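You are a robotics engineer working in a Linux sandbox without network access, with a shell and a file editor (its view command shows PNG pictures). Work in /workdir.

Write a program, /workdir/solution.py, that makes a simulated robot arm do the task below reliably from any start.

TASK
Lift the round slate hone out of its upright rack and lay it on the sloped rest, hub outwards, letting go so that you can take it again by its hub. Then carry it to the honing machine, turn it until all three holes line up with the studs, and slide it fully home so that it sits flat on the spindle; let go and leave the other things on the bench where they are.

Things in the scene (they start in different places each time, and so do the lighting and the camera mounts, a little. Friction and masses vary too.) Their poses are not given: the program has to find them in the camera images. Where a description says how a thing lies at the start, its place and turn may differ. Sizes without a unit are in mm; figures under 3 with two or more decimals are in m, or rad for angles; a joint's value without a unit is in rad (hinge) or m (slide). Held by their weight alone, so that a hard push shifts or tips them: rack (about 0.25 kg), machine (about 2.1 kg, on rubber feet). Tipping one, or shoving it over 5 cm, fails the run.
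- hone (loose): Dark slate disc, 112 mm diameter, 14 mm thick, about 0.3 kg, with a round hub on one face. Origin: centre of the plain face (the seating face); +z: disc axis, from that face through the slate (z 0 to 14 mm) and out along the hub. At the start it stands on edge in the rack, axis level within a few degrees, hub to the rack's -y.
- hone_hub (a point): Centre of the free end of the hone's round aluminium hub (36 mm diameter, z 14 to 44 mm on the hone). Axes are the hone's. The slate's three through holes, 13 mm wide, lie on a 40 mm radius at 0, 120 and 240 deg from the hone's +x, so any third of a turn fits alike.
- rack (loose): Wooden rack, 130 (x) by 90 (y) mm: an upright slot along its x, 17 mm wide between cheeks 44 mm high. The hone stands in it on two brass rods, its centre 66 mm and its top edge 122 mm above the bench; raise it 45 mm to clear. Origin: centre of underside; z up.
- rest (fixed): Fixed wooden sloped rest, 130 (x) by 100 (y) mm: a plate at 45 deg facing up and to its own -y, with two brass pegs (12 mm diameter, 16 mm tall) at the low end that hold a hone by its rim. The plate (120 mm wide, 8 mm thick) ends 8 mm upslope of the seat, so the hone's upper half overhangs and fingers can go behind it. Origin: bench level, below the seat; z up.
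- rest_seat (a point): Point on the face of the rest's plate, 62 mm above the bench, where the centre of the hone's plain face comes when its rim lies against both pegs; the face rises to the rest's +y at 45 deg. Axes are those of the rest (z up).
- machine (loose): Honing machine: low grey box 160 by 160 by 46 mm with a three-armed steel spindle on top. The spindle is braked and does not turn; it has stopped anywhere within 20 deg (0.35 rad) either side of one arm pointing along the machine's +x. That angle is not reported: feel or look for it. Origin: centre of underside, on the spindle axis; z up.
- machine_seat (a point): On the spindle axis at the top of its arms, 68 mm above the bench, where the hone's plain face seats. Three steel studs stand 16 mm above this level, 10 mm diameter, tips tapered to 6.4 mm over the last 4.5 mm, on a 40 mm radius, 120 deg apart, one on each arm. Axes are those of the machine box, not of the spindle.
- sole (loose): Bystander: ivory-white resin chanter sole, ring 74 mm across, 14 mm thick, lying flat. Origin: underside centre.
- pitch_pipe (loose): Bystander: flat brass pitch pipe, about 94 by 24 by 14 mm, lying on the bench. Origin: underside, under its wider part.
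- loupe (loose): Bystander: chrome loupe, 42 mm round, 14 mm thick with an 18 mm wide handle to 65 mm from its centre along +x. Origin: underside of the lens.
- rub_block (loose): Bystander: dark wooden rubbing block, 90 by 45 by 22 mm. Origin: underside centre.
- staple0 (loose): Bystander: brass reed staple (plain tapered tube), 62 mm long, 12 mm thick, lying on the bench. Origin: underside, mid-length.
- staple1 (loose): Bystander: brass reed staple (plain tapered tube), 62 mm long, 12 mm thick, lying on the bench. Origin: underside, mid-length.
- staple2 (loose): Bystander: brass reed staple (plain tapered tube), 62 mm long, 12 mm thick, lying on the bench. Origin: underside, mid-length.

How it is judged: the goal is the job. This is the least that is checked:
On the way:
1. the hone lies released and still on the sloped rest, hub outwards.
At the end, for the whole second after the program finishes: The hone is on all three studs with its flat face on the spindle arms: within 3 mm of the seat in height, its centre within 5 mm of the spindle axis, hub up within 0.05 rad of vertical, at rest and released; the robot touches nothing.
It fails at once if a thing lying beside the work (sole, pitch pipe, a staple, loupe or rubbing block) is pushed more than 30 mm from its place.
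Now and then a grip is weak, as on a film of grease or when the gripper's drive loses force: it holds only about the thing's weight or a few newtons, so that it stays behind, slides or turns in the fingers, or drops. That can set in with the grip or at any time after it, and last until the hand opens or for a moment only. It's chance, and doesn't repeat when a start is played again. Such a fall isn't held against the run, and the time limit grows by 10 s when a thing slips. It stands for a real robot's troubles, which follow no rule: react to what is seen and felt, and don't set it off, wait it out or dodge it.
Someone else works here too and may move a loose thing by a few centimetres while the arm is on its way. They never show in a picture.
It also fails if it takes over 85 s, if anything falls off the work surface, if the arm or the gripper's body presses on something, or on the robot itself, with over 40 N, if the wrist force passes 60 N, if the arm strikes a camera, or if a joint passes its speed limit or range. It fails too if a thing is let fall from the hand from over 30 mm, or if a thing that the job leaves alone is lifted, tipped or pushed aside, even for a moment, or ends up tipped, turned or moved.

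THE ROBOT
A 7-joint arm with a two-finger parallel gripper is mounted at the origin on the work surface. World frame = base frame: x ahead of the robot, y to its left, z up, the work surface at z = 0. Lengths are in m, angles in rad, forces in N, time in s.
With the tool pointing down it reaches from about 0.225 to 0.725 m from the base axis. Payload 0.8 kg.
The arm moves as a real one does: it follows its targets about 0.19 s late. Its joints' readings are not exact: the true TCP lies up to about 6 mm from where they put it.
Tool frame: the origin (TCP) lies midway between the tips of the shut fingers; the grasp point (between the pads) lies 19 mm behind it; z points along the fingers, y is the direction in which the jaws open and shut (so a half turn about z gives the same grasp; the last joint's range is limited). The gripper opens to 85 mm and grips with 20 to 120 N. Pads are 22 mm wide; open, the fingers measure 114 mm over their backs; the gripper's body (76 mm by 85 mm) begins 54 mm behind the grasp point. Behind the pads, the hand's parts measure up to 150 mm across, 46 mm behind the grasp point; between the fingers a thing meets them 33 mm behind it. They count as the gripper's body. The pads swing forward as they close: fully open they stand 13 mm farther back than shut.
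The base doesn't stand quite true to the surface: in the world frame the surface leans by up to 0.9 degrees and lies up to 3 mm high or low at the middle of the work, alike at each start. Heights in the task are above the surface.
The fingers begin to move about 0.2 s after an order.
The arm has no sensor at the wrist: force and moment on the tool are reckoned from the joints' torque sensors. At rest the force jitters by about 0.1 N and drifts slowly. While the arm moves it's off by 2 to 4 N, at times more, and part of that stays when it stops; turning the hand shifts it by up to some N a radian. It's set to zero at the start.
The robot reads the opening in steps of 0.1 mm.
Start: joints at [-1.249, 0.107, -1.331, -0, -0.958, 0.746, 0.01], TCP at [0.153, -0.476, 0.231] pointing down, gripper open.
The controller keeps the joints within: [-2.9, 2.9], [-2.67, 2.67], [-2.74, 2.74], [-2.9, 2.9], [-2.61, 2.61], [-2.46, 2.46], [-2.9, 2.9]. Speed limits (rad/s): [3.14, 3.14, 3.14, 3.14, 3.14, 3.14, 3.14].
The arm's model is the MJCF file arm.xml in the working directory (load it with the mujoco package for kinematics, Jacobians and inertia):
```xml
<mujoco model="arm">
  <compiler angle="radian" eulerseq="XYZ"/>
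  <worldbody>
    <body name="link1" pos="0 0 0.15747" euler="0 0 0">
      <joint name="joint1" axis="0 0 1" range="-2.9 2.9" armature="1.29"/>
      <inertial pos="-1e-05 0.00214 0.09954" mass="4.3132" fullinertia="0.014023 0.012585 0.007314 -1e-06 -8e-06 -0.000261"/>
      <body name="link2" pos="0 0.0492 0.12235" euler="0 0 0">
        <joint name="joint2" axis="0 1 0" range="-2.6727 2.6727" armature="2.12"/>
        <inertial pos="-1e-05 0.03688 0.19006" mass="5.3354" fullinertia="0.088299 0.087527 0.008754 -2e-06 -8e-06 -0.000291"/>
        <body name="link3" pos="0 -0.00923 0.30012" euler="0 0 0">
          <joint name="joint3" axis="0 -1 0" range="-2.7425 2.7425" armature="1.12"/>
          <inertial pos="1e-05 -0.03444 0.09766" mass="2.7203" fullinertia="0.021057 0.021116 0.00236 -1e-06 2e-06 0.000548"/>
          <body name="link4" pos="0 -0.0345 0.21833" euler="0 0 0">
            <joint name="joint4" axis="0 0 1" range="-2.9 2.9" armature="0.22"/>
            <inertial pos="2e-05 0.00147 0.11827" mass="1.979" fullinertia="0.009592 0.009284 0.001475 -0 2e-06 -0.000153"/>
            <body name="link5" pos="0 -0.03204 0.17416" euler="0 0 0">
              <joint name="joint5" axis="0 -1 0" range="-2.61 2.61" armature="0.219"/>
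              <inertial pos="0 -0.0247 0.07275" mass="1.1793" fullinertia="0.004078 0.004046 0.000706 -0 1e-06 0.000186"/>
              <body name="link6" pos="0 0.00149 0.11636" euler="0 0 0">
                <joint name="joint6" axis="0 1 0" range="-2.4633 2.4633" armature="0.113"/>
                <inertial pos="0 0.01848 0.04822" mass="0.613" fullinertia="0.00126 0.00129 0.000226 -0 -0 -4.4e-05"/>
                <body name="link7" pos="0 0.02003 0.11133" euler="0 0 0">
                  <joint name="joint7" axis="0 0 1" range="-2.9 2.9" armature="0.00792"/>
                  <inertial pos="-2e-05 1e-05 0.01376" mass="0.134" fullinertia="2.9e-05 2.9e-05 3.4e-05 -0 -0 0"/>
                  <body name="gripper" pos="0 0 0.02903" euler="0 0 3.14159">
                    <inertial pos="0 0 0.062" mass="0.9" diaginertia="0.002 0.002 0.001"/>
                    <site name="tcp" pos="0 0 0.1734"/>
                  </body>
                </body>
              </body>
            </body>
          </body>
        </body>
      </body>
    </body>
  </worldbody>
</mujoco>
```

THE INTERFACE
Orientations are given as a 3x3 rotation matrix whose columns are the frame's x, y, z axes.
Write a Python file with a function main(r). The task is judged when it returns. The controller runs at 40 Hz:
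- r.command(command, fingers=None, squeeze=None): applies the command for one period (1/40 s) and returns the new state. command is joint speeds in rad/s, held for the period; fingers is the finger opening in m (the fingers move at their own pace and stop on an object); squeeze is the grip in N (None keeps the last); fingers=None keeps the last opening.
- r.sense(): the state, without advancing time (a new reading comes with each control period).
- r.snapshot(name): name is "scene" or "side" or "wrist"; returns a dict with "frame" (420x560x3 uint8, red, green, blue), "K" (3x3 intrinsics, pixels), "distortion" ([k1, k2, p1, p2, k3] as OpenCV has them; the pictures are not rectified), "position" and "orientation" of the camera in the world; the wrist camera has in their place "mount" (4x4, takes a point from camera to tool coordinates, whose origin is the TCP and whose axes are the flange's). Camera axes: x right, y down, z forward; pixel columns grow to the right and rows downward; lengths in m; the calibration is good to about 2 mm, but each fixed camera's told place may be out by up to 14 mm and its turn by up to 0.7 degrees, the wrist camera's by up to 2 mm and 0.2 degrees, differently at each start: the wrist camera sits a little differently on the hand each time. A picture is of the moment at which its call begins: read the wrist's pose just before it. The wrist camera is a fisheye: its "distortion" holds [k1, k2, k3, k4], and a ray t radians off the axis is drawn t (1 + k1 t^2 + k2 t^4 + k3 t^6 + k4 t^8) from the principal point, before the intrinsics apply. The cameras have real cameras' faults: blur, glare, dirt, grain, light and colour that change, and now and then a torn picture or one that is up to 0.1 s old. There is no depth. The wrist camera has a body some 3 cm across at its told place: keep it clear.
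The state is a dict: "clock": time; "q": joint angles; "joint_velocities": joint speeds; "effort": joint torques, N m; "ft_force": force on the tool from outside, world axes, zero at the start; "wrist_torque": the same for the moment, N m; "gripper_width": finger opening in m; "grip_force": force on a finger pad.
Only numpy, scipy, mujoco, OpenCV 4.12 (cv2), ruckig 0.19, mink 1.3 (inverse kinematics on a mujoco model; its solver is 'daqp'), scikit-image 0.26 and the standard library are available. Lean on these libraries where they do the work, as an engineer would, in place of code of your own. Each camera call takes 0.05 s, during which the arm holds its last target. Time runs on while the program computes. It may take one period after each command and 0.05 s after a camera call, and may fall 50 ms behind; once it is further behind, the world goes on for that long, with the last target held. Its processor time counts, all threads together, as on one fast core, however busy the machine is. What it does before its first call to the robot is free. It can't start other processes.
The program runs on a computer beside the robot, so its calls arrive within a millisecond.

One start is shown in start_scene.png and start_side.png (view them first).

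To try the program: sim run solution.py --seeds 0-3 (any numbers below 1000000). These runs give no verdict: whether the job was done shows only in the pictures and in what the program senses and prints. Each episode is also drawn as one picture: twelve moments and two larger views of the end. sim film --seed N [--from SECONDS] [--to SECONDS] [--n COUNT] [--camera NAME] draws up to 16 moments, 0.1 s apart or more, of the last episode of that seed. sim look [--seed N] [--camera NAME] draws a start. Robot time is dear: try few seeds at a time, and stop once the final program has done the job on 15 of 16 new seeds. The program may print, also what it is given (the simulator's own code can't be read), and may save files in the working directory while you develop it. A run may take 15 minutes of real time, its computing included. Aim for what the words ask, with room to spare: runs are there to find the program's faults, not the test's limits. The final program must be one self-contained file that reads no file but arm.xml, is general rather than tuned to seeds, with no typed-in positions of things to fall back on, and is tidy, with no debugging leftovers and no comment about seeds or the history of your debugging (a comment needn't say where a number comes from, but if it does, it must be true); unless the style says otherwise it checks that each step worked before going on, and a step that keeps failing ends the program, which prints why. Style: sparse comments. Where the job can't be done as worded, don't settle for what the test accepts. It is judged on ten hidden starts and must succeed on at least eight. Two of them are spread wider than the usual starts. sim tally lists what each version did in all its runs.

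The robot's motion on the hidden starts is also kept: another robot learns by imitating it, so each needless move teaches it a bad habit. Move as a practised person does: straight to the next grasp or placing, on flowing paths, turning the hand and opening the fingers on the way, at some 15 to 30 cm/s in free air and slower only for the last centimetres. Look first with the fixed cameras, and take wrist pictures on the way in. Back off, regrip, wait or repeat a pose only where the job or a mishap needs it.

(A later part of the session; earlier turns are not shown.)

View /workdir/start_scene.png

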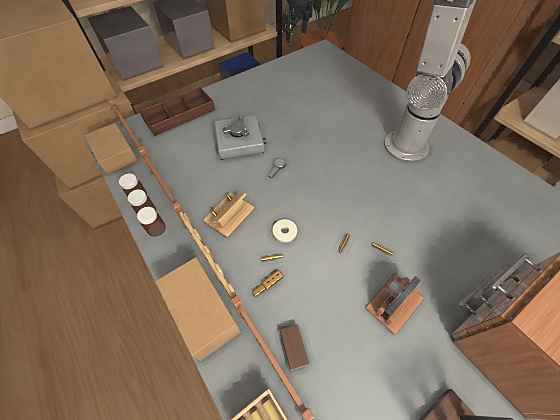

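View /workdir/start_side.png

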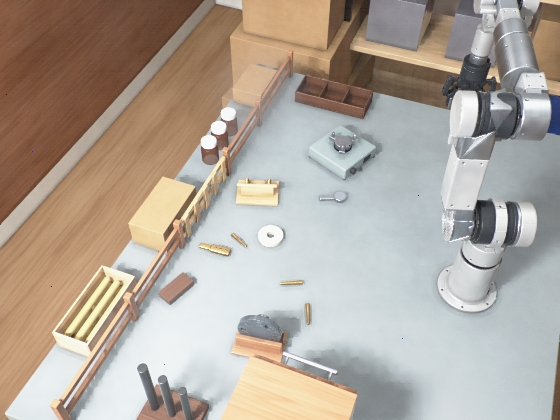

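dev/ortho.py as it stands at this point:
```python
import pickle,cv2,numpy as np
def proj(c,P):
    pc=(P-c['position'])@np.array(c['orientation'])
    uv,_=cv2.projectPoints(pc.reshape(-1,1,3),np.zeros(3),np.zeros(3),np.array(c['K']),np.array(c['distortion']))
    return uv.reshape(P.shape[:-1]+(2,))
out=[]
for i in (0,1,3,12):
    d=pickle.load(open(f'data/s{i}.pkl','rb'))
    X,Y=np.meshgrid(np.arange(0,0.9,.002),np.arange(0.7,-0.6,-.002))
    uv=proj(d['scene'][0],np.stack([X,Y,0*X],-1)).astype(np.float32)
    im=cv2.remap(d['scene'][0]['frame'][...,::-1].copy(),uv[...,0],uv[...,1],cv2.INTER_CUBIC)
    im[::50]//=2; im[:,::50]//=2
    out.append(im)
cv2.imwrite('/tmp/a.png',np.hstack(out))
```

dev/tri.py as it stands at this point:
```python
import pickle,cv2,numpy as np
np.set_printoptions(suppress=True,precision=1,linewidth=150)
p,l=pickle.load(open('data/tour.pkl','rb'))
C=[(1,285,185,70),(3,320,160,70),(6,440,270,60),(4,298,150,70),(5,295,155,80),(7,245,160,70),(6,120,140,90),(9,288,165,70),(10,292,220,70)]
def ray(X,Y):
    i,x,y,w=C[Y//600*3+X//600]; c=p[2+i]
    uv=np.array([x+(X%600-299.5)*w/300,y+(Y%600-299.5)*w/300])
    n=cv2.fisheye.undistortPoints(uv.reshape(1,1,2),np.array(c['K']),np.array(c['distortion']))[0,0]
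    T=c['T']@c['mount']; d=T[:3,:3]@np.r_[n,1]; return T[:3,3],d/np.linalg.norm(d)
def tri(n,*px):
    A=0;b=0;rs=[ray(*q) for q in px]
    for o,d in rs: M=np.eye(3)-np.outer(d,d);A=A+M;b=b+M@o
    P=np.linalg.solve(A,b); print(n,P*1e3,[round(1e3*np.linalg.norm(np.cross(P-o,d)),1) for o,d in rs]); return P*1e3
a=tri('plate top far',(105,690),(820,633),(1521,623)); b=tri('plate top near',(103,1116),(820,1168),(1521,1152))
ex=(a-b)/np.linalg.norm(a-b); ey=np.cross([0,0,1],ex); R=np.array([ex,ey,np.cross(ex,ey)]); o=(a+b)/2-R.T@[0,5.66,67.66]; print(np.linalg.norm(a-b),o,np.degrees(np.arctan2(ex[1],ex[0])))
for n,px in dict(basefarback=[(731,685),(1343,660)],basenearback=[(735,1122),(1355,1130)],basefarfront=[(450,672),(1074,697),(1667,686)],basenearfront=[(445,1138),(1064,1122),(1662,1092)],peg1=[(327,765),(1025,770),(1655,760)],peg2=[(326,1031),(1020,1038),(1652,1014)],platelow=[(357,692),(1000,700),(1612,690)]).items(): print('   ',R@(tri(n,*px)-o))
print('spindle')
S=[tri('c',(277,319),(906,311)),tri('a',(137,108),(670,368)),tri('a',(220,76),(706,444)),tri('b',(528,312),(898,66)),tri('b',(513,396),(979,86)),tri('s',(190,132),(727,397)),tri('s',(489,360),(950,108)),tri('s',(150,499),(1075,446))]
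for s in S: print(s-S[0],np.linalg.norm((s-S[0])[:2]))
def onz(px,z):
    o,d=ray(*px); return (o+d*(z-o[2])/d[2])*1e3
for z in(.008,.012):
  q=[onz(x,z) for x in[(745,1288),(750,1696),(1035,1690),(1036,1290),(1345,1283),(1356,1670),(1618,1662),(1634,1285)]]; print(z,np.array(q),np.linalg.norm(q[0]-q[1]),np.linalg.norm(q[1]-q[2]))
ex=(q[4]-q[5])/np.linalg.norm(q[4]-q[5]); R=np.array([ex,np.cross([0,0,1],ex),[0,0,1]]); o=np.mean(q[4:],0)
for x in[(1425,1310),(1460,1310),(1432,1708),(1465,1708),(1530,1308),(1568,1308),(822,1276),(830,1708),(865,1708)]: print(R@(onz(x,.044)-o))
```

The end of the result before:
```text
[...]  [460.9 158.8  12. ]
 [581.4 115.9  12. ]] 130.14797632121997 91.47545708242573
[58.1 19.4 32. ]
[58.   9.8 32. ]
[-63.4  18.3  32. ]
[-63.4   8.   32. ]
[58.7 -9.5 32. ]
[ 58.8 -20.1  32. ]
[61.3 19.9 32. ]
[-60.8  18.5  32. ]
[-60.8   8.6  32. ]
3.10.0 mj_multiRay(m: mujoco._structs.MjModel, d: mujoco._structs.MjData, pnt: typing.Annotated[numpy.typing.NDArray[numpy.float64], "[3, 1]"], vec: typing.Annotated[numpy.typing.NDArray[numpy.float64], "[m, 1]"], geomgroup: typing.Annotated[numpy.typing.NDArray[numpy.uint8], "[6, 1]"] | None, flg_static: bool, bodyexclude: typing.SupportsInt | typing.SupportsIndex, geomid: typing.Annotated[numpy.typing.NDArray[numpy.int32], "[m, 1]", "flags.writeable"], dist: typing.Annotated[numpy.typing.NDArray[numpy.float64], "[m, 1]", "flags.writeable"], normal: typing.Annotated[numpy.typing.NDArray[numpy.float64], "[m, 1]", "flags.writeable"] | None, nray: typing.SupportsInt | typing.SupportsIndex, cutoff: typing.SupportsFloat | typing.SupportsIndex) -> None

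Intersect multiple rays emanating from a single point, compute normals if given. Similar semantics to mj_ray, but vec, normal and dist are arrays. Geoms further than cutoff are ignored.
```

```bash
cd /workdir; cat > dev/p1_vision.py <<'E'
"""Take the hone from its rack, regrip it on the sloped rest and seat it on the spindle."""
import cv2
import mink
import mujoco
import numpy as np
from ruckig import InputParameter, OutputParameter, Ruckig
from scipy.interpolate import BSpline
from scipy.spatial.transform import Rotation
from skimage.feature import peak_local_max

cv2.setNumThreads(1)

MM = 1e-3
DEG = np.pi / 180
THIRD = 120 * DEG
X, Y, Z = np.eye(3)


class Failure(Exception):
    pass


# ---------------------------------------------------------------- poses

def pose(position=(0, 0, 0), rotvec=(0, 0, 0)):
    T = np.eye(4)
    T[:3, :3] = cv2.Rodrigues(np.array(rotvec, float))[0]
    T[:3, 3] = position
    return T


def shift(x=0, y=0, z=0):
    """A translation given in millimetres."""
    return pose((x * MM, y * MM, z * MM))


def turn(axis, angle):
    return pose(rotvec=axis * angle)


def inv(T):
    return np.linalg.inv(T)


def apply(T, points):
    return points @ T[:3, :3].T + T[:3, 3]


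def unit(v):
    return v / (np.linalg.norm(v, axis=-1, keepdims=True) + 1e-12)


def norm(v):
    return float(np.linalg.norm(v))


def wrap(angle, period=2 * np.pi):
    return (angle + period / 2) % period - period / 2


def heading(v):
    return np.arctan2(v[1], v[0])


def minus(A, B):
    """Shift and rotation vector, in world axes, that take B to A."""
    return np.r_[A[:3, 3] - B[:3, 3], Rotation.from_matrix(A[:3, :3] @ B[:3, :3].T).as_rotvec()]


def plus(T, delta):
    out = pose(T[:3, 3] + delta[:3], delta[3:])
    out[:3, :3] = out[:3, :3] @ T[:3, :3]
    return out


def on_bench(x, y, yaw):
    return pose((x, y, 0), Z * yaw)


# ---------------------------------------------------------------- shapes

class Shape:
    """Boxes and cylinders (sizes in mm) that yield the edge points visible from an eye."""

    def __init__(self, *parts, step=5):
        self.step, self.edges, self.barrels, self.geoms = step, [], [], ''
        for kind, T, *size in parts:
            getattr(self, kind)(T, *size)
        self.edges = np.vstack(self.edges)
        self.model = mujoco.MjModel.from_xml_string(f'<mujoco><worldbody>{self.geoms}</worldbody></mujoco>')
        self.data = mujoco.MjData(self.model)
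        mujoco.mj_kinematics(self.model, self.data)

    def solid(self, kind, T, size):
        quat = np.roll(Rotation.from_matrix(T[:3, :3]).as_quat(), 1)
        size, place, quat = (' '.join(map(str, v)) for v in (np.array(size) * MM, T[:3, 3], quat))
        self.geoms += f'<geom type="{kind}" size="{size}" pos="{place}" quat="{quat}"/>'

    def fractions(self, length):
        count = max(2, round(length / self.step))
        return (np.arange(count)[:, None] + 0.5) / count

    def line(self, T, a, b):
        a, b = apply(T, np.array([a, b]) * MM)
        points = a + self.fractions(norm(b - a) / MM) * (b - a)
        self.edges.append(np.c_[points, np.tile(unit(b - a), (len(points), 1))])

    def circle(self, T, radius, z):
        angle = 2 * np.pi * self.fractions(2 * np.pi * radius)
        points = (radius * (np.cos(angle) * X + np.sin(angle) * Y) + z * Z) * MM
        self.edges.append(np.c_[apply(T, points), (np.cos(angle) * Y - np.sin(angle) * X) @ T[:3, :3].T])

    def box(self, T, *spans):
        low, high = np.array(spans, float).T
        self.solid('box', T @ shift(*(low + high) / 2), (high - low) / 2)
        for corner in np.ndindex(2, 2, 2):
            for axis in np.flatnonzero(np.logical_not(corner)):
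                start = np.where(corner, high, low)
                self.line(T, start, start + np.eye(3)[axis] * (high - low))

    def cylinder(self, T, radius, low, high):
        self.solid('cylinder', T @ shift(z=(low + high) / 2), (radius, (high - low) / 2))
        self.circle(T, radius, low)
        self.circle(T, radius, high)
        spine = apply(T, (low + self.fractions(high - low) * (high - low)) * Z * MM)
        self.barrels.append((spine, T[:3, 2], radius * MM))

    def hides(self, eye, points):
        rays = points - eye
        hit, distance = np.zeros(len(rays), np.int32), np.zeros(len(rays))
        mujoco.mj_multiRay(self.model, self.data, np.array(eye), unit(rays).ravel(), None, True, -1,
                           hit, distance, None, len(rays), 10.0)
        return (hit >= 0) & (distance < np.linalg.norm(rays, axis=1) - 0.3 * MM)

    def outline(self, eye):
        edges = [self.edges]
        for spine, axis, radius in self.barrels:
            away = eye - spine[0]
            away -= axis * (away @ axis)
            cos = radius / max(norm(away), 1e-9)
            if cos < 0.7:
                across = np.sqrt(1 - cos ** 2) * np.cross(axis, unit(away))
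                for side in (across, -across):
                    points = spine + 1.002 * radius * (cos * unit(away) + side)
                    edges.append(np.hstack([points, np.broadcast_to(axis, spine.shape)]))
        edges = np.vstack(edges)
        edges = edges[~self.hides(eye, edges[:, :3])]
        return edges[:, :3], edges[:, 3:]


ORIGIN = np.eye(4)
THIRDS = [turn(Z, k * THIRD) for k in range(3)]
IN_RACK = shift(0, 7, 66) @ turn(X, 90 * DEG)
ON_REST = shift(z=62) @ turn(X, 45 * DEG)
ON_SPINDLE = shift(z=68)


def hone_parts(T):
    return [('cylinder', T, 56, 0, 14), ('cylinder', T, 18, 14, 44)]


HOLE_CORNERS = [(33.5, -6.5, 14), (46.5, -6.5, 14), (46.5, 6.5, 14), (33.5, 6.5, 14)]
HOLE_PARTS = [('line', T, HOLE_CORNERS[k - 1], HOLE_CORNERS[k]) for T in THIRDS for k in range(4)]
RACK_PARTS = [('box', ORIGIN, (-65, 65), (-45, 45), (0, 8)),
              ('box', ORIGIN, (-60, 60), (8.5, 18.5), (8, 44)),
              ('box', ORIGIN, (-60, 60), (-18.5, -8.5), (8, 44))]
REST_PARTS = [('box', ORIGIN, (-65, 65), (-68, 32), (0, 8)),
              ('box', ON_REST, (-60, 60), (-66, 8), (-8, 0)),
              ('cylinder', ON_REST @ shift(35.5, -50.8), 6, 0, 16),
              ('cylinder', ON_REST @ shift(-35.5, -50.8), 6, 0, 16)]
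CASE = ('box', ORIGIN, (-80, 80), (-80, 80), (3, 46))
BOSS = ('cylinder', ORIGIN, 28, 50, 68)
ARMS = [part for T in THIRDS for part in (('box', T, (20, 50), (-9, 9), (60, 67.5)),
                                          ('cylinder', T @ shift(40), 5, 67.5, 79.5),
                                          ('cylinder', T @ shift(40), 3.2, 78, 84))]

DISC = Shape(*hone_parts(ORIGIN))
HONE = Shape(*hone_parts(ORIGIN), *HOLE_PARTS, step=3)
RACK = Shape(*RACK_PARTS, *hone_parts(IN_RACK), step=7)
REST = Shape(*REST_PARTS, step=6)
MACHINE = Shape(CASE, BOSS, step=8)
SPINDLE = Shape(BOSS, *ARMS, step=3)


# ---------------------------------------------------------------- pictures

def hand_mask(width):
    """Pixels of the wrist picture that the hand covers at this opening."""
    narrow = np.array([(20, 300), (22, 240), (48, 240), (66, 266), (110, 270), (165, 335), (165, 420)])
    wide = np.array([(45, 305), (59, 247), (80, 247), (112, 276), (150, 276), (200, 345), (200, 420)])
    half = narrow + (wide - narrow) * (width / MM - 36) / 49
    outline = np.vstack([half[::-1] * (-1, 1), half]) + (291, 0)
    return cv2.fillPoly(np.zeros((420, 560), np.uint8), [outline.astype(np.int32)], 1) > 0


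def sample(image, uv):
    flat = uv.reshape(uv.shape[0], -1, 2).astype(np.float32)
    return cv2.remap(image, flat, None, cv2.INTER_LINEAR).reshape(uv.shape[:-1] + image.shape[2:])


class View:
    """A picture with its camera; `tool` is the tool's pose for a wrist picture."""

    def __init__(self, shot, tool=None, width=None):
        self.K, self.distortion = np.array(shot['K']), np.array(shot['distortion'])
        self.tool, self.screens = tool, []
        if tool is None:
            self.camera = pose(shot['position'])
            self.camera[:3, :3] = shot['orientation']
            self.masked = np.zeros(shot['frame'].shape[:2], bool)
        else:
            self.camera = tool @ np.array(shot['mount'])
            self.masked = hand_mask(width)
        self.masked[:4] = self.masked[-4:] = self.masked[:, :4] = self.masked[:, -4:] = True
        self.eye = self.camera[:3, 3]
        image = shot['frame'].astype(np.float32)
        grey = np.median(image[60:300:4, 140:420:4][~self.masked[60:300:4, 140:420:4]], axis=0)
        self.image = cv2.GaussianBlur(cv2.transform(image, np.diag(1 / (grey + 1))), (0, 0), 0.7)
        gx, gy = (cv2.Sobel(self.image, -1, k, 1 - k, scale=1 / 8) for k in (1, 0))
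        xx, yy, xy = (cv2.transform(g, np.full((1, 3), 1 / 3)) for g in (gx * gx, gy * gy, gx * gy))
        self.faint = float(0.008 + 1.5 * np.sqrt(np.percentile((xx + yy)[60:300:4, 140:420:4], 35)))
        # Edge direction as a double-angle vector whose length saturates with contrast.
        scale = 1 / (xx + yy + self.faint ** 2)
        self.grain = cv2.merge([(xx - yy) * scale, 2 * xy * scale])

    def project(self, points):
        local = (points - self.eye) @ self.camera[:3, :3]
        radius = np.hypot(local[..., 0], local[..., 1]) + 1e-12
        angle = np.arctan2(radius, local[..., 2])
        if self.tool is None:
            off, terms = np.tan(np.minimum(angle, 1.2)), self.distortion[[4, 1, 0]]
        else:
            off, terms = np.minimum(angle, 1.6), self.distortion[::-1]
        gain = off * np.polyval(np.append(terms, 1), off * off) / radius
        return local[..., :2] * gain[..., None] * self.K[[0, 1], [0, 1]] + self.K[:2, 2]

    def clear(self, uv):
        u, v = uv[..., 0].astype(int), uv[..., 1].astype(int)
        return ~self.masked[v.clip(0, self.masked.shape[0] - 1), u.clip(0, self.masked.shape[1] - 1)]

    def edges(self, shape, T):
        """Visible edge points: world place, pixel, image normal and d(pixel)/d(place)."""
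        points, tangents = shape.outline(apply(inv(T), self.eye))
        points, tangents = apply(T, points), tangents @ T[:3, :3].T
        uv = self.project(points[:, None] + np.vstack([np.zeros(3), 1e-5 * np.eye(3)]))
        uv, slope = uv[:, 0], (uv[:, 1:] - uv[:, :1]) / 1e-5
        along = np.einsum('ni,nij->nj', tangents, slope)
        keep = self.clear(uv) & (np.abs((unit(points - self.eye) * tangents).sum(1)) < 0.93)
        for screen, place in self.screens:
            keep &= ~screen.hides(apply(inv(place), self.eye), apply(inv(place), points))
        return points[keep], uv[keep], unit(along[keep])[:, ::-1] * (1, -1), slope[keep]

    def sweep(self, shape, poses, offsets, blur, most=110):
        """Best edge agreement of each pose over the offsets: scores and shifted poses."""
        grain = cv2.GaussianBlur(self.grain, (0, 0), blur) if blur else self.grain
        scores, found = [], []
        for T in poses:
            _, uv, normal, slope = self.edges(shape, T)
            best, score = 0, [0.0]
            if len(uv) > 12:
                pick = np.linspace(0, len(uv) - 1, min(most, len(uv))).astype(int)
                nx, ny = normal[pick].T
                moved = offsets @ slope[pick].transpose(1, 0, 2).reshape(3, -1) + uv[pick].ravel()
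                seen = sample(grain, moved.reshape(len(offsets), -1, 2)).reshape(len(offsets), -1)
                score = seen @ np.c_[nx * nx - ny * ny, 2 * nx * ny].ravel().astype(np.float32)
                score /= max(len(pick), 40)
                best = np.argmax(score)
            scores.append(score[best])
            found.append(pose(offsets[best]) @ T)
        return np.array(scores), found

    def score(self, shape, T):
        return float(self.sweep(shape, [T], np.zeros((1, 3)), 0, most=1000)[0][0])

    def fit(self, shape, T, spread, prior=None, reaches=(4, 3, 2, 1.5, 1.2)):
        """Robust Gauss-Newton fit of the edges; `spread` is the covariance about `prior`."""
        prior = T if prior is None else prior
        stiffness, info = inv(spread), np.zeros((6, 6))
        for reach in reaches:
            points, uv, normal, slope = self.edges(shape, T)
            if len(uv) < 12:
                break
            steps = np.arange(-2 * np.ceil(reach) - 3, 2 * np.ceil(reach) + 4) / 2
            across = uv[:, None] + steps[:, None] * normal[:, None]
            along = normal[:, None, ::-1] * (0.7, -0.7)
            profile = (sample(self.image, across + along) + sample(self.image, across - along)) / 2
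            rise = np.sqrt(((profile[:, 2:] - profile[:, :-2]) ** 2).mean(2))
            left, mid, right, steps = rise[:, :-2], rise[:, 1:-1], rise[:, 2:], steps[2:-2]
            merit = np.sqrt(mid) * (mid >= left) * (mid > right) * np.exp(-0.5 * (steps / reach) ** 2)
            at = np.arange(len(uv)), merit.argmax(1)
            bend = np.minimum(left[at] - 2 * mid[at] + right[at], -1e-9)
            miss = steps[at[1]] + (0.25 * (left[at] - right[at]) / bend).clip(-0.5, 0.5)
            trust = (merit[at] > 0) * mid[at] ** 2 / (mid[at] ** 2 + (1.5 * self.faint) ** 2)
            push = np.einsum('nij,nj->ni', slope, normal)
            J = np.hstack([push, np.cross(points - T[:3, 3], push)])
            pull, delta = stiffness @ minus(prior, T), np.zeros(6)
            for _ in range(4):
                weight = trust / (1 + ((miss - J @ delta) / (0.5 * reach)) ** 2)
                info = J.T @ (J * weight[:, None])
                delta = np.linalg.solve(info + stiffness, J.T @ (weight * miss) + pull)
            T = plus(T, delta)
        return T, info, self.score(shape, T)


def grid(reach, step, axes=(X, Y)):
    line = np.arange(-(reach // step), reach // step + 1) * step
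    cells = np.stack(np.meshgrid(*[line] * len(axes)), -1).reshape(-1, len(axes))
    return cells[np.linalg.norm(cells, axis=1) <= reach] @ np.array(axes) * MM


def spread(across, up, tilt, yaw):
    """Pose covariance from deviations in mm and degrees."""
    return np.diag(np.array([across * MM, across * MM, up * MM, tilt * DEG, tilt * DEG, yaw * DEG]) ** 2)


def yawed(T, degrees):
    return [T @ turn(Z, angle * DEG) for angle in degrees]


# ---------------------------------------------------------------- finding things

def places(view, image, height, size, count):
    """The spots within reach where `image`, seen at this height, is strongest."""
    x, y = np.meshgrid(np.arange(0.15, 0.85, 0.004), np.arange(-0.65, 0.65, 0.004))
    plan = sample(image, view.project(np.dstack([x, y, np.full_like(x, height * MM)])))
    plan = cv2.GaussianBlur(plan, (0, 0), size / 4) - 0.7 * cv2.blur(plan, (55, 55))
    peaks = tuple(peak_local_max(plan, 10, threshold_abs=0).T)
    spots = np.c_[x[peaks], y[peaks]]
    distance = np.linalg.norm(spots, axis=1)
    return spots[(distance > 0.2) & (distance < 0.85)][:count]


def survey(views, shape, spots, yaws):
    """Rank the spots by how well the shape fits there in the fixed cameras."""
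    first, second = views
    flat = spread(30, 0.1, 0.01, 15)
    rough = []
    for spot in spots:
        scores, found = first.sweep(shape, yawed(on_bench(*spot, 0), yaws), grid(42, 4), 1.0, most=80)
        rough += [(scores[k], found[k]) for k in np.argsort(-scores)[:2]]
    ranked = []
    for _, T in sorted(rough, key=lambda c: -c[0])[:3]:
        T, _, score = first.fit(shape, T, flat, reaches=(2, 1.5, 1.2))
        other = second.sweep(shape, [T], grid(50, 3), 0.8)[1][0]
        other, _, backing = second.fit(shape, other, flat, reaches=(2, 1.2))
        share = 0.35 if backing > 0.6 * score else 0
        ranked.append(((2 * score + backing) / 3, plus(T, share * minus(other, T))))
    return sorted(ranked, key=lambda c: -c[0])


def wood_spots(view):
    red, _, blue = cv2.split(cv2.blur(view.image, (3, 3)))
    return places(view, (((red - blue) / (red + blue + 0.05) - 0.08) / 0.1).clip(0, 1), 25, 35, 4)


def steel_spots(view):
    red, green, blue = cv2.split(cv2.blur(view.image, (3, 3)))
    plain = cv2.erode(np.float32(red - blue < 0.12 * (red + blue)), np.ones((7, 7)))
    relief = cv2.morphologyEx(np.log(green + 0.1), cv2.MORPH_BLACKHAT, np.ones((9, 9)))
    return places(view, plain * relief.clip(0, 0.6), 60, 28, 6)
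E
cat > dev/util.py <<'E'
import sys,pickle,time; sys.path.insert(0,'/workdir/dev')
from p1_vision import *
np.set_printoptions(suppress=True,precision=1,linewidth=170)
def fmt(T): return str(np.r_[T[:3,3]*1e3,Rotation.from_matrix(T[:3,:3]).as_euler('xyz',degrees=True)])
def draw(v,shape,T,size=400,txt='',w=None):
    uv=v.edges(shape,T)[1]
    if len(uv)<2: uv=np.array([[100.,50],[460,370]])
    c=(uv.max(0)+uv.min(0))/2; w=w or (uv.max(0)-uv.min(0)).max()*.6+6; s=size/(2*w)
    M=np.array([[s,0,size/2-s*c[0]],[0,s,size/2-s*c[1]]])
    im=cv2.warpAffine((150*v.image[...,::-1].clip(0)**.7).clip(0,255).astype(np.uint8),M,(size,size),flags=cv2.INTER_CUBIC)
    for p in uv@M[:,:2].T+M[:,2]: cv2.circle(im,tuple(np.round(p).astype(int)),1,(0,255,0),-1)
    cv2.putText(im,txt,(3,14),0,.45,(0,255,255),1); return im
def mont(ims,n,fn='/tmp/a.png'):
    ims=list(ims)
    while len(ims)%n: ims.append(0*ims[0])
    cv2.imwrite(fn,np.vstack([np.hstack(ims[i:i+n]) for i in range(0,len(ims),n)]))
E
cat > dev/t1.py <<'E'
from util import *
ims=[]
for i in range(16):
    d=pickle.load(open(f'data/s{i}.pkl','rb')); t=time.process_time()
    vs=[View(dict(d[n][0],frame=np.median([c['frame'] for c in d[n]],0))) for n in('scene','side')]
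    w=wood_spots(vs[0]); st=steel_spots(vs[0]); print(i,'prep',round(time.process_time()-t,2))
    for n,sh,sp,yw in(('rack',RACK,w,range(-80,81,10)),('rest',REST,w,range(-80,81,10)),('mach',MACHINE,st,range(-45,45,9))):
        t=time.process_time(); r=survey(vs,sh,sp,yw); t=time.process_time()-t
        print('  ',n,round(t,2),'spot',np.argmin(np.linalg.norm(sp-r[0][1][:2,3],axis=1)),round(1e3*np.min(np.linalg.norm(sp-r[0][1][:2,3],axis=1))),' | '.join('%.2f %.0f %.0f %.0f'%(s,T[0,3]*1e3,T[1,3]*1e3,heading(T[:,0])/DEG) for s,T in r))
        ims.append(draw(vs[0],sh,r[0][1],200,f'{i}'))
mont(ims,9)
E
OMP_NUM_THREADS=1 OPENBLAS_NUM_THREADS=1 python3 dev/t1.py
```

View /tmp/a.png

```text
0 prep 0.09
   rack 0.08 spot 2 25 0.53 498 171 -22 | 0.53 498 173 -25 | 0.47 549 -17 -11
   rest 0.07 spot 0 18 0.63 549 -0 -11 | 0.62 549 -0 -12 | 0.33 511 178 -20
   mach 0.06 spot 0 19 0.53 560 -379 -23 | 0.53 560 -379 -22 | 0.29 714 -27 -0
1 prep 0.06
   rack 0.08 spot 0 20 0.43 439 48 27 | 0.39 441 59 23 | 0.32 374 539 -21
   rest 0.07 spot 0 21 0.69 439 62 28 | 0.69 439 63 27 | 0.35 218 543 1
   mach 0.06 spot 0 37 0.62 643 -270 -4 | 0.62 643 -270 -4 | 0.27 735 -66 0
2 prep 0.06
   rack 0.08 spot 3 22 0.69 605 241 2 | 0.65 604 239 5 | 0.47 521 56 -8
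   rest 0.07 spot 0 8 0.68 522 69 -7 | 0.67 524 69 -7 | 0.50 604 256 2
   mach 0.06 spot 0 21 0.59 584 -187 9 | 0.48 587 -203 10 | 0.48 584 -188 2
3 prep 0.05
   rack 0.08 spot 3 31 0.63 537 175 -20 | 0.51 539 172 -13 | 0.45 624 31 9
   rest 0.07 spot 0 6 0.70 619 43 9 | 0.48 622 45 17 | 0.45 543 189 -19
   mach 0.06 spot 0 25 0.65 483 -166 31 | 0.64 484 -166 32 | 0.26 531 153 -20
4 prep 0.05
   rack 0.08 spot 2 18 0.62 572 354 -20 | 0.42 577 354 -10 | 0.41 539 4 20
   rest 0.08 spot 0 15 0.67 535 16 20 | 0.59 536 18 23 | 0.45 578 367 -19
   mach 0.07 spot 0 12 0.62 518 -298 -9 | 0.54 522 -301 -5 | 0.39 511 -324 -10
5 prep 0.06
   rack 0.08 spot 3 26 0.54 532 409 -2 | 0.34 493 -33 -8 | 0.34 499 -40 -3
   rest 0.07 spot 0 8 0.60 497 -28 -8 | 0.60 497 -28 -9 | 0.29 547 431 -6
   mach 0.06 spot 0 13 0.53 621 -210 24 | 0.53 621 -210 24 | 0.25 729 -35 0
6 prep 0.06
   rack 0.08 spot 1 22 0.59 591 254 -8 | 0.55 592 250 -4 | 0.42 543 24 -8
   rest 0.07 spot 0 15 0.67 540 32 -8 | 0.53 545 33 -4 | 0.45 595 268 -9
   mach 0.06 spot 1 31 0.61 435 -344 19 | 0.54 438 -347 24 | 0.22 679 -77 -17
7 prep 0.05
   rack 0.08 spot 2 24 0.64 516 276 -28 | 0.43 627 -22 13 | 0.43 520 276 -19
   rest 0.07 spot 0 9 0.69 627 -10 13 | 0.62 627 -7 16 | 0.45 526 290 -28
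   mach 0.06 spot 3 6 0.28 509 253 -17 | 0.24 509 234 -9 | 0.21 599 -257 26
8 prep 0.05
   rack 0.08 spot 3 33 0.64 546 356 1 | 0.45 511 -87 -28 | 0.43 510 -91 -23
   rest 0.07 spot 2 14 0.65 508 -89 -28 | 0.63 509 -88 -27 | 0.48 551 369 1
   mach 0.06 spot 0 38 0.58 569 -413 -6 | 0.53 570 -415 -4 | 0.27 721 -31 -1
9 prep 0.05
   rack 0.08 spot 0 7 0.43 416 82 -2 | 0.37 420 84 -9 | 0.29 527 -575 -15
   rest 0.07 spot 0 17 0.63 419 95 -2 | 0.63 420 95 -2 | 0.27 332 605 79
   mach 0.06 spot 0 12 0.51 572 -336 19 | 0.46 572 -336 22 | 0.34 593 321 -6
10 prep 0.05
   rack 0.08 spot 0 14 0.46 425 127 22 | 0.42 426 134 28 | 0.28 209 604 -0
   rest 0.07 spot 0 25 0.68 420 139 23 | 0.64 423 139 24 | 0.24 388 593 -20
   mach 0.06 spot 0 12 0.59 557 -297 29 | 0.54 558 -299 31 | 0.21 735 -60 8
11 prep 0.05
   rack 0.08 spot 2 20 0.55 399 350 2 | 0.44 500 -106 2 | 0.41 503 -107 7
   rest 0.07 spot 0 9 0.69 500 -97 3 | 0.67 501 -97 4 | 0.22 358 578 -9
   mach 0.06 spot 0 27 0.57 542 -348 20 | 0.55 542 -349 21 | 0.29 689 -45 1
12 prep 0.05
   rack 0.08 spot 0 5 0.47 578 13 8 | 0.40 579 10 -1 | 0.28 526 -601 -18
   rest 0.07 spot 0 11 0.67 574 29 8 | 0.67 574 29 7 | 0.24 220 534 1
   mach 0.06 spot 2 22 0.63 532 -224 -4 | 0.63 532 -224 -3 | 0.29 505 -227 6
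13 prep 0.06
   rack 0.08 spot 2 22 0.66 569 343 -22 | 0.48 571 345 -29 | 0.42 549 11 28
   rest 0.07 spot 0 17 0.72 540 23 27 | 0.72 540 23 27 | 0.46 575 358 -21
   mach 0.05 spot 0 25 0.62 535 -298 -6 | 0.62 534 -298 -6 | 0.27 671 -36 -2
14 prep 0.05
   rack 0.07 spot 0 2 0.44 609 56 -25 | 0.42 607 57 -26 | 0.23 524 -599 -23
   rest 0.06 spot 0 10 0.62 617 65 -25 | 0.62 617 65 -24 | 0.18 346 608 81
   mach 0.05 spot 0 25 0.43 650 -187 0 | 0.34 650 -187 -5 | 0.23 723 8 -0
15 prep 0.04
   rack 0.07 spot 0 9 0.44 498 91 31 | 0.36 497 94 23 | 0.26 515 -598 -28
   rest 0.05 spot 0 19 0.69 490 104 30 | 0.62 491 105 27 | 0.27 212 552 -0
   mach 0.04 spot 0 32 0.58 506 -270 27 | 0.47 514 -262 33 | 0.27 554 243 -3
```

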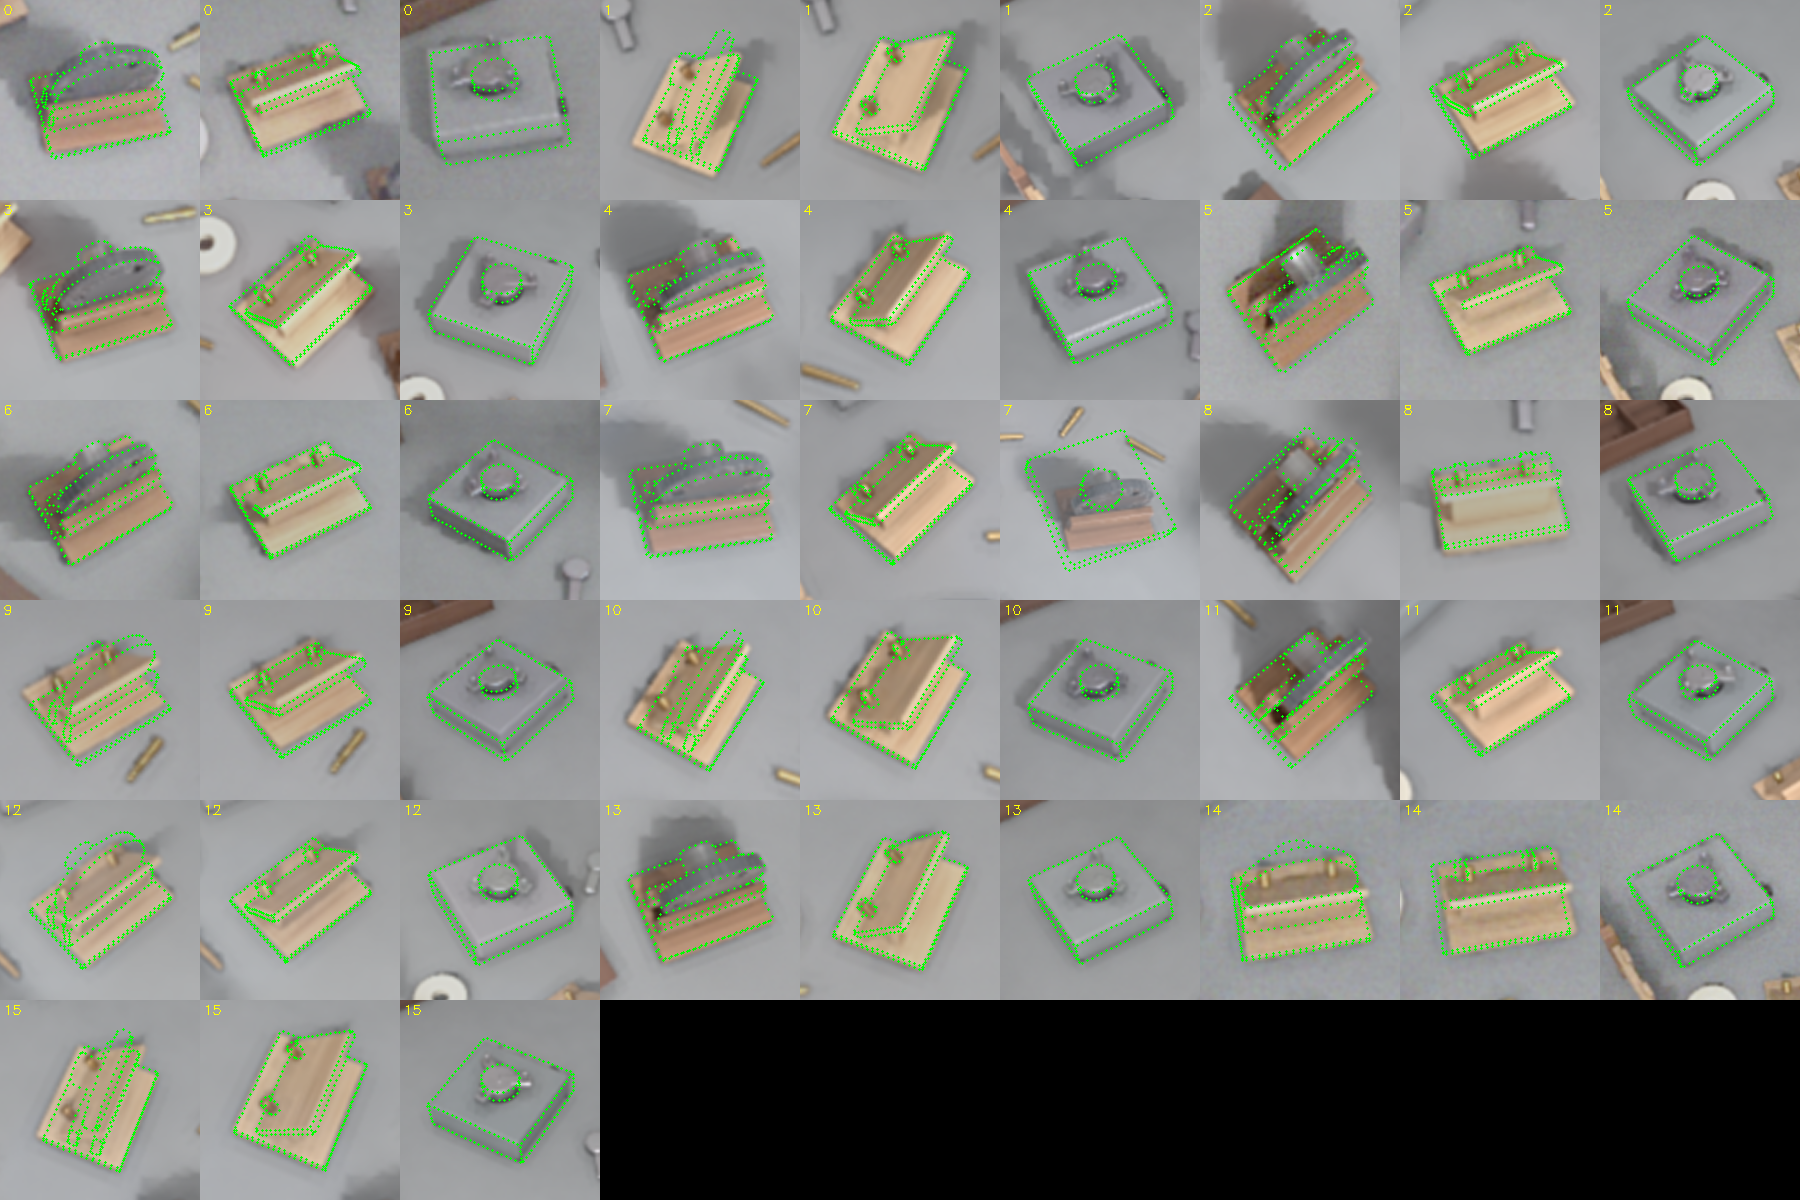

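```bash
cd /workdir; export OMP_NUM_THREADS=1 OPENBLAS_NUM_THREADS=1
python3 - <<'E'
s=open('dev/p1_vision.py').read()
s=s.replace("- 0.7 * cv2.blur(plan, (55, 55))","- 1.2 * cv2.blur(plan, (55, 55))").replace("25, 35, 4)","25, 35, 8)").replace("60, 28, 6)","60, 22, 10)")
s=s.replace("peaks = tuple(peak_local_max(plan, 10, threshold_abs=0).T)","peaks = tuple(peak_local_max(plan, 8, threshold_abs=0).T)").replace("grid(42, 4)","grid(52, 4)")
open('dev/p1_vision.py','w').write(s)
E
python3 dev/t1.py | grep -v prep | cut -c1-90
cat > dev/t2.py <<'E'
from util import *
p,l=pickle.load(open('data/tour.pkl','rb'))
vs=[View(c,c['T'],.085) for c in p[2:]]
ims=[]
for sh,T0,idx,yw in((SPINDLE,on_bench(.465,-.147,0),(0,1,2,3,8),range(-60,60,5)),(REST,on_bench(.617,.05,.17),(1,4,5,7,8),range(-6,7,3)),(RACK,on_bench(.537,.18,-.35),(5,6,8,9,10,11),range(-6,7,3))):
    for i in idx:
        v=vs[i]; t=time.process_time(); s,f=v.sweep(sh,yawed(T0,yw),grid(30,2),1.0); t1=time.process_time(); T,info,sc=v.fit(sh,f[s.argmax()],spread(20,6,.7,10)); 
        print(i,fmt(T),'%.2f %.2f  %.3f %.3f'%(s.max(),sc,t1-t,time.process_time()-t1)); ims.append(draw(v,sh,T,450))
mont(ims,4)
E
python3 dev/t2.py
```

View /tmp/a.png

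```text
   rack 0.17 spot 1 25 0.53 498 171 -22 | 0.53 498 173 -25 | 0.47 549 -17 -11
   rest 0.16 spot 0 18 0.63 549 -0 -11 | 0.62 549 -0 -12 | 0.33 511 178 -20
   mach 0.12 spot 0 20 0.53 560 -379 -23 | 0.53 560 -379 -22 | 0.29 714 -27 -0
   rack 0.17 spot 1 38 0.64 469 383 11 | 0.48 473 378 17 | 0.43 439 48 27
   rest 0.14 spot 0 21 0.69 439 62 28 | 0.69 439 63 27 | 0.42 473 403 12
   mach 0.1 spot 2 40 0.62 645 -270 -2 | 0.62 643 -270 -4 | 0.27 735 -74 -0
   rack 0.15 spot 1 28 0.69 605 241 2 | 0.47 609 245 10 | 0.45 528 55 -8
   rest 0.14 spot 0 7 0.67 524 68 -7 | 0.67 524 69 -7 | 0.50 604 256 2
   mach 0.1 spot 0 29 0.59 584 -187 9 | 0.48 587 -203 10 | 0.48 584 -188 2
   rack 0.15 spot 1 31 0.63 537 175 -20 | 0.51 539 172 -13 | 0.37 782 286 -83
   rest 0.14 spot 0 10 0.70 619 43 9 | 0.48 622 45 17 | 0.45 543 189 -19
   mach 0.09 spot 2 28 0.65 483 -166 31 | 0.64 484 -166 32 | 0.28 738 280 10
   rack 0.14 spot 1 18 0.62 572 354 -20 | 0.42 577 354 -10 | 0.41 539 4 20
   rest 0.13 spot 0 15 0.67 535 16 20 | 0.59 536 18 23 | 0.45 578 367 -19
   mach 0.1 spot 0 16 0.62 518 -298 -9 | 0.54 522 -301 -5 | 0.35 563 321 -17
   rack 0.15 spot 1 22 0.54 532 409 -2 | 0.34 493 -33 -8 | 0.34 499 -40 -3
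   rest 0.13 spot 0 8 0.60 497 -28 -8 | 0.60 497 -28 -9 | 0.29 547 431 -6
   mach 0.09 spot 0 19 0.53 621 -210 24 | 0.53 621 -210 24 | 0.25 729 -35 0
   rack 0.14 spot 1 20 0.59 591 254 -8 | 0.54 592 250 -4 | 0.42 543 24 -8
   rest 0.13 spot 0 15 0.67 540 32 -8 | 0.53 545 33 -4 | 0.45 595 268 -9
   mach 0.09 spot 1 30 0.61 435 -344 19 | 0.54 438 -347 24 | 0.22 709 -3 0
   rack 0.15 spot 1 24 0.64 516 276 -28 | 0.43 627 -22 13 | 0.43 520 276 -19
   rest 0.14 spot 0 13 0.69 627 -10 13 | 0.62 627 -7 16 | 0.45 526 290 -28
   mach 0.11 spot 5 22 0.60 556 -250 3 | 0.55 560 -252 6 | 0.54 560 -253 6
   rack 0.17 spot 1 33 0.64 546 356 1 | 0.45 511 -87 -28 | 0.43 510 -91 -23
   rest 0.15 spot 0 14 0.65 508 -89 -28 | 0.63 509 -88 -27 | 0.48 551 369 1
   mach 0.11 spot 0 37 0.58 569 -413 -6 | 0.58 569 -413 -6 | 0.53 570 -415 -4
   rack 0.16 spot 1 11 0.64 604 341 1 | 0.43 606 345 -10 | 0.43 416 82 -2
   rest 0.15 spot 0 17 0.63 419 95 -2 | 0.63 420 95 -2 | 0.38 614 356 -1
   mach 0.11 spot 0 15 0.51 572 -336 19 | 0.50 572 -336 19 | 0.46 572 -336 22
   rack 0.16 spot 1 19 0.58 569 321 -3 | 0.53 565 324 -7 | 0.46 425 127 22
   rest 0.16 spot 0 25 0.68 420 139 23 | 0.64 423 139 24 | 0.45 567 336 -3
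   mach 0.11 spot 0 16 0.59 557 -297 29 | 0.54 558 -299 31 | 0.23 710 -291 1
   rack 0.16 spot 1 20 0.55 399 350 2 | 0.44 500 -106 2 | 0.41 503 -107 7
   rest 0.14 spot 0 9 0.69 500 -97 3 | 0.67 501 -97 4 | 0.22 358 578 -9
   mach 0.1 spot 0 31 0.57 542 -348 20 | 0.55 542 -349 21 | 0.29 689 -45 1
   rack 0.14 spot 1 36 0.60 458 421 21 | 0.47 578 13 8 | 0.46 458 418 27
   rest 0.13 spot 0 11 0.67 574 29 8 | 0.67 574 29 7 | 0.40 463 448 21
   mach 0.1 spot 0 26 0.63 532 -224 -4 | 0.63 532 -224 -3 | 0.29 505 -227 6
   rack 0.15 spot 1 19 0.66 569 343 -22 | 0.48 571 345 -29 | 0.42 549 11 28
   rest 0.14 spot 0 17 0.72 540 23 27 | 0.72 540 23 27 | 0.46 575 358 -21
   mach 0.1 spot 0 28 0.62 535 -298 -6 | 0.62 534 -298 -6 | 0.31 549 322 -23
   rack 0.15 spot 1 25 0.54 461 203 -9 | 0.44 609 56 -25 | 0.42 607 57 -26
   rest 0.14 spot 0 13 0.62 617 65 -25 | 0.62 617 65 -24 | 0.33 464 216 -8
   mach 0.1 spot 0 27 0.43 650 -187 0 | 0.37 651 -188 4 | 0.20 682 -436 -0
   rack 0.15 spot 1 19 0.67 565 268 -3 | 0.57 566 270 -6 | 0.44 498 91 31
   rest 0.14 spot 0 19 0.69 490 104 30 | 0.45 567 284 -1 | 0.40 576 287 -10
   mach 0.1 spot 0 32 0.58 506 -270 27 | 0.58 506 -270 27 | 0.47 514 -262 33
0 [ 467.3 -144.5    4.6    0.4   -0.2   22.9] 0.45 0.57  0.039 0.009
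1 [ 467.8 -145.6    3.3   -0.2    0.1   22.8] 0.50 0.66  0.032 0.008
2 [ 469.2 -145.6    4.4   -0.5   -0.7   23. ] 0.41 0.64  0.034 0.008
3 [ 468.2 -146.4    3.3    0.1    0.1   22.9] 0.47 0.67  0.032 0.008
8 [ 467.8 -147.6    4.4   -0.1    0.2   22.4] 0.27 0.38  0.037 0.009
1 [619.3  52.9   3.9   0.2  -0.9   9.2] 0.64 0.69  0.007 0.006
4 [615.6  48.9   7.   -0.1   0.   10.4] 0.58 0.70  0.007 0.005
5 [617.2  50.2   9.    0.5  -0.8   9.8] 0.50 0.77  0.007 0.007
7 [617.3  51.2   7.6   0.4  -0.7   9.7] 0.59 0.76  0.007 0.007
8 [617.4  48.5   8.2   0.4  -1.1   9.8] 0.58 0.76  0.007 0.006
5 [534.8 180.9   6.9   1.   -0.9 -19.1] 0.49 0.60  0.008 0.007
6 [535.5 180.7   7.9   0.9  -0.8 -19.2] 0.47 0.67  0.008 0.006
8 [535.1 179.4   6.1   0.8  -0.7 -19.4] 0.56 0.69  0.007 0.007
9 [536.2 180.3   6.    1.6  -0.3 -20. ] 0.64 0.78  0.007 0.006
10 [535.4 180.1   5.4   1.6  -0.6 -19.5] 0.61 0.77  0.007 0.006
11 [536.5 180.8   7.9  -0.4  -0.8 -18.3] 0.55 0.64  0.007 0.006
```

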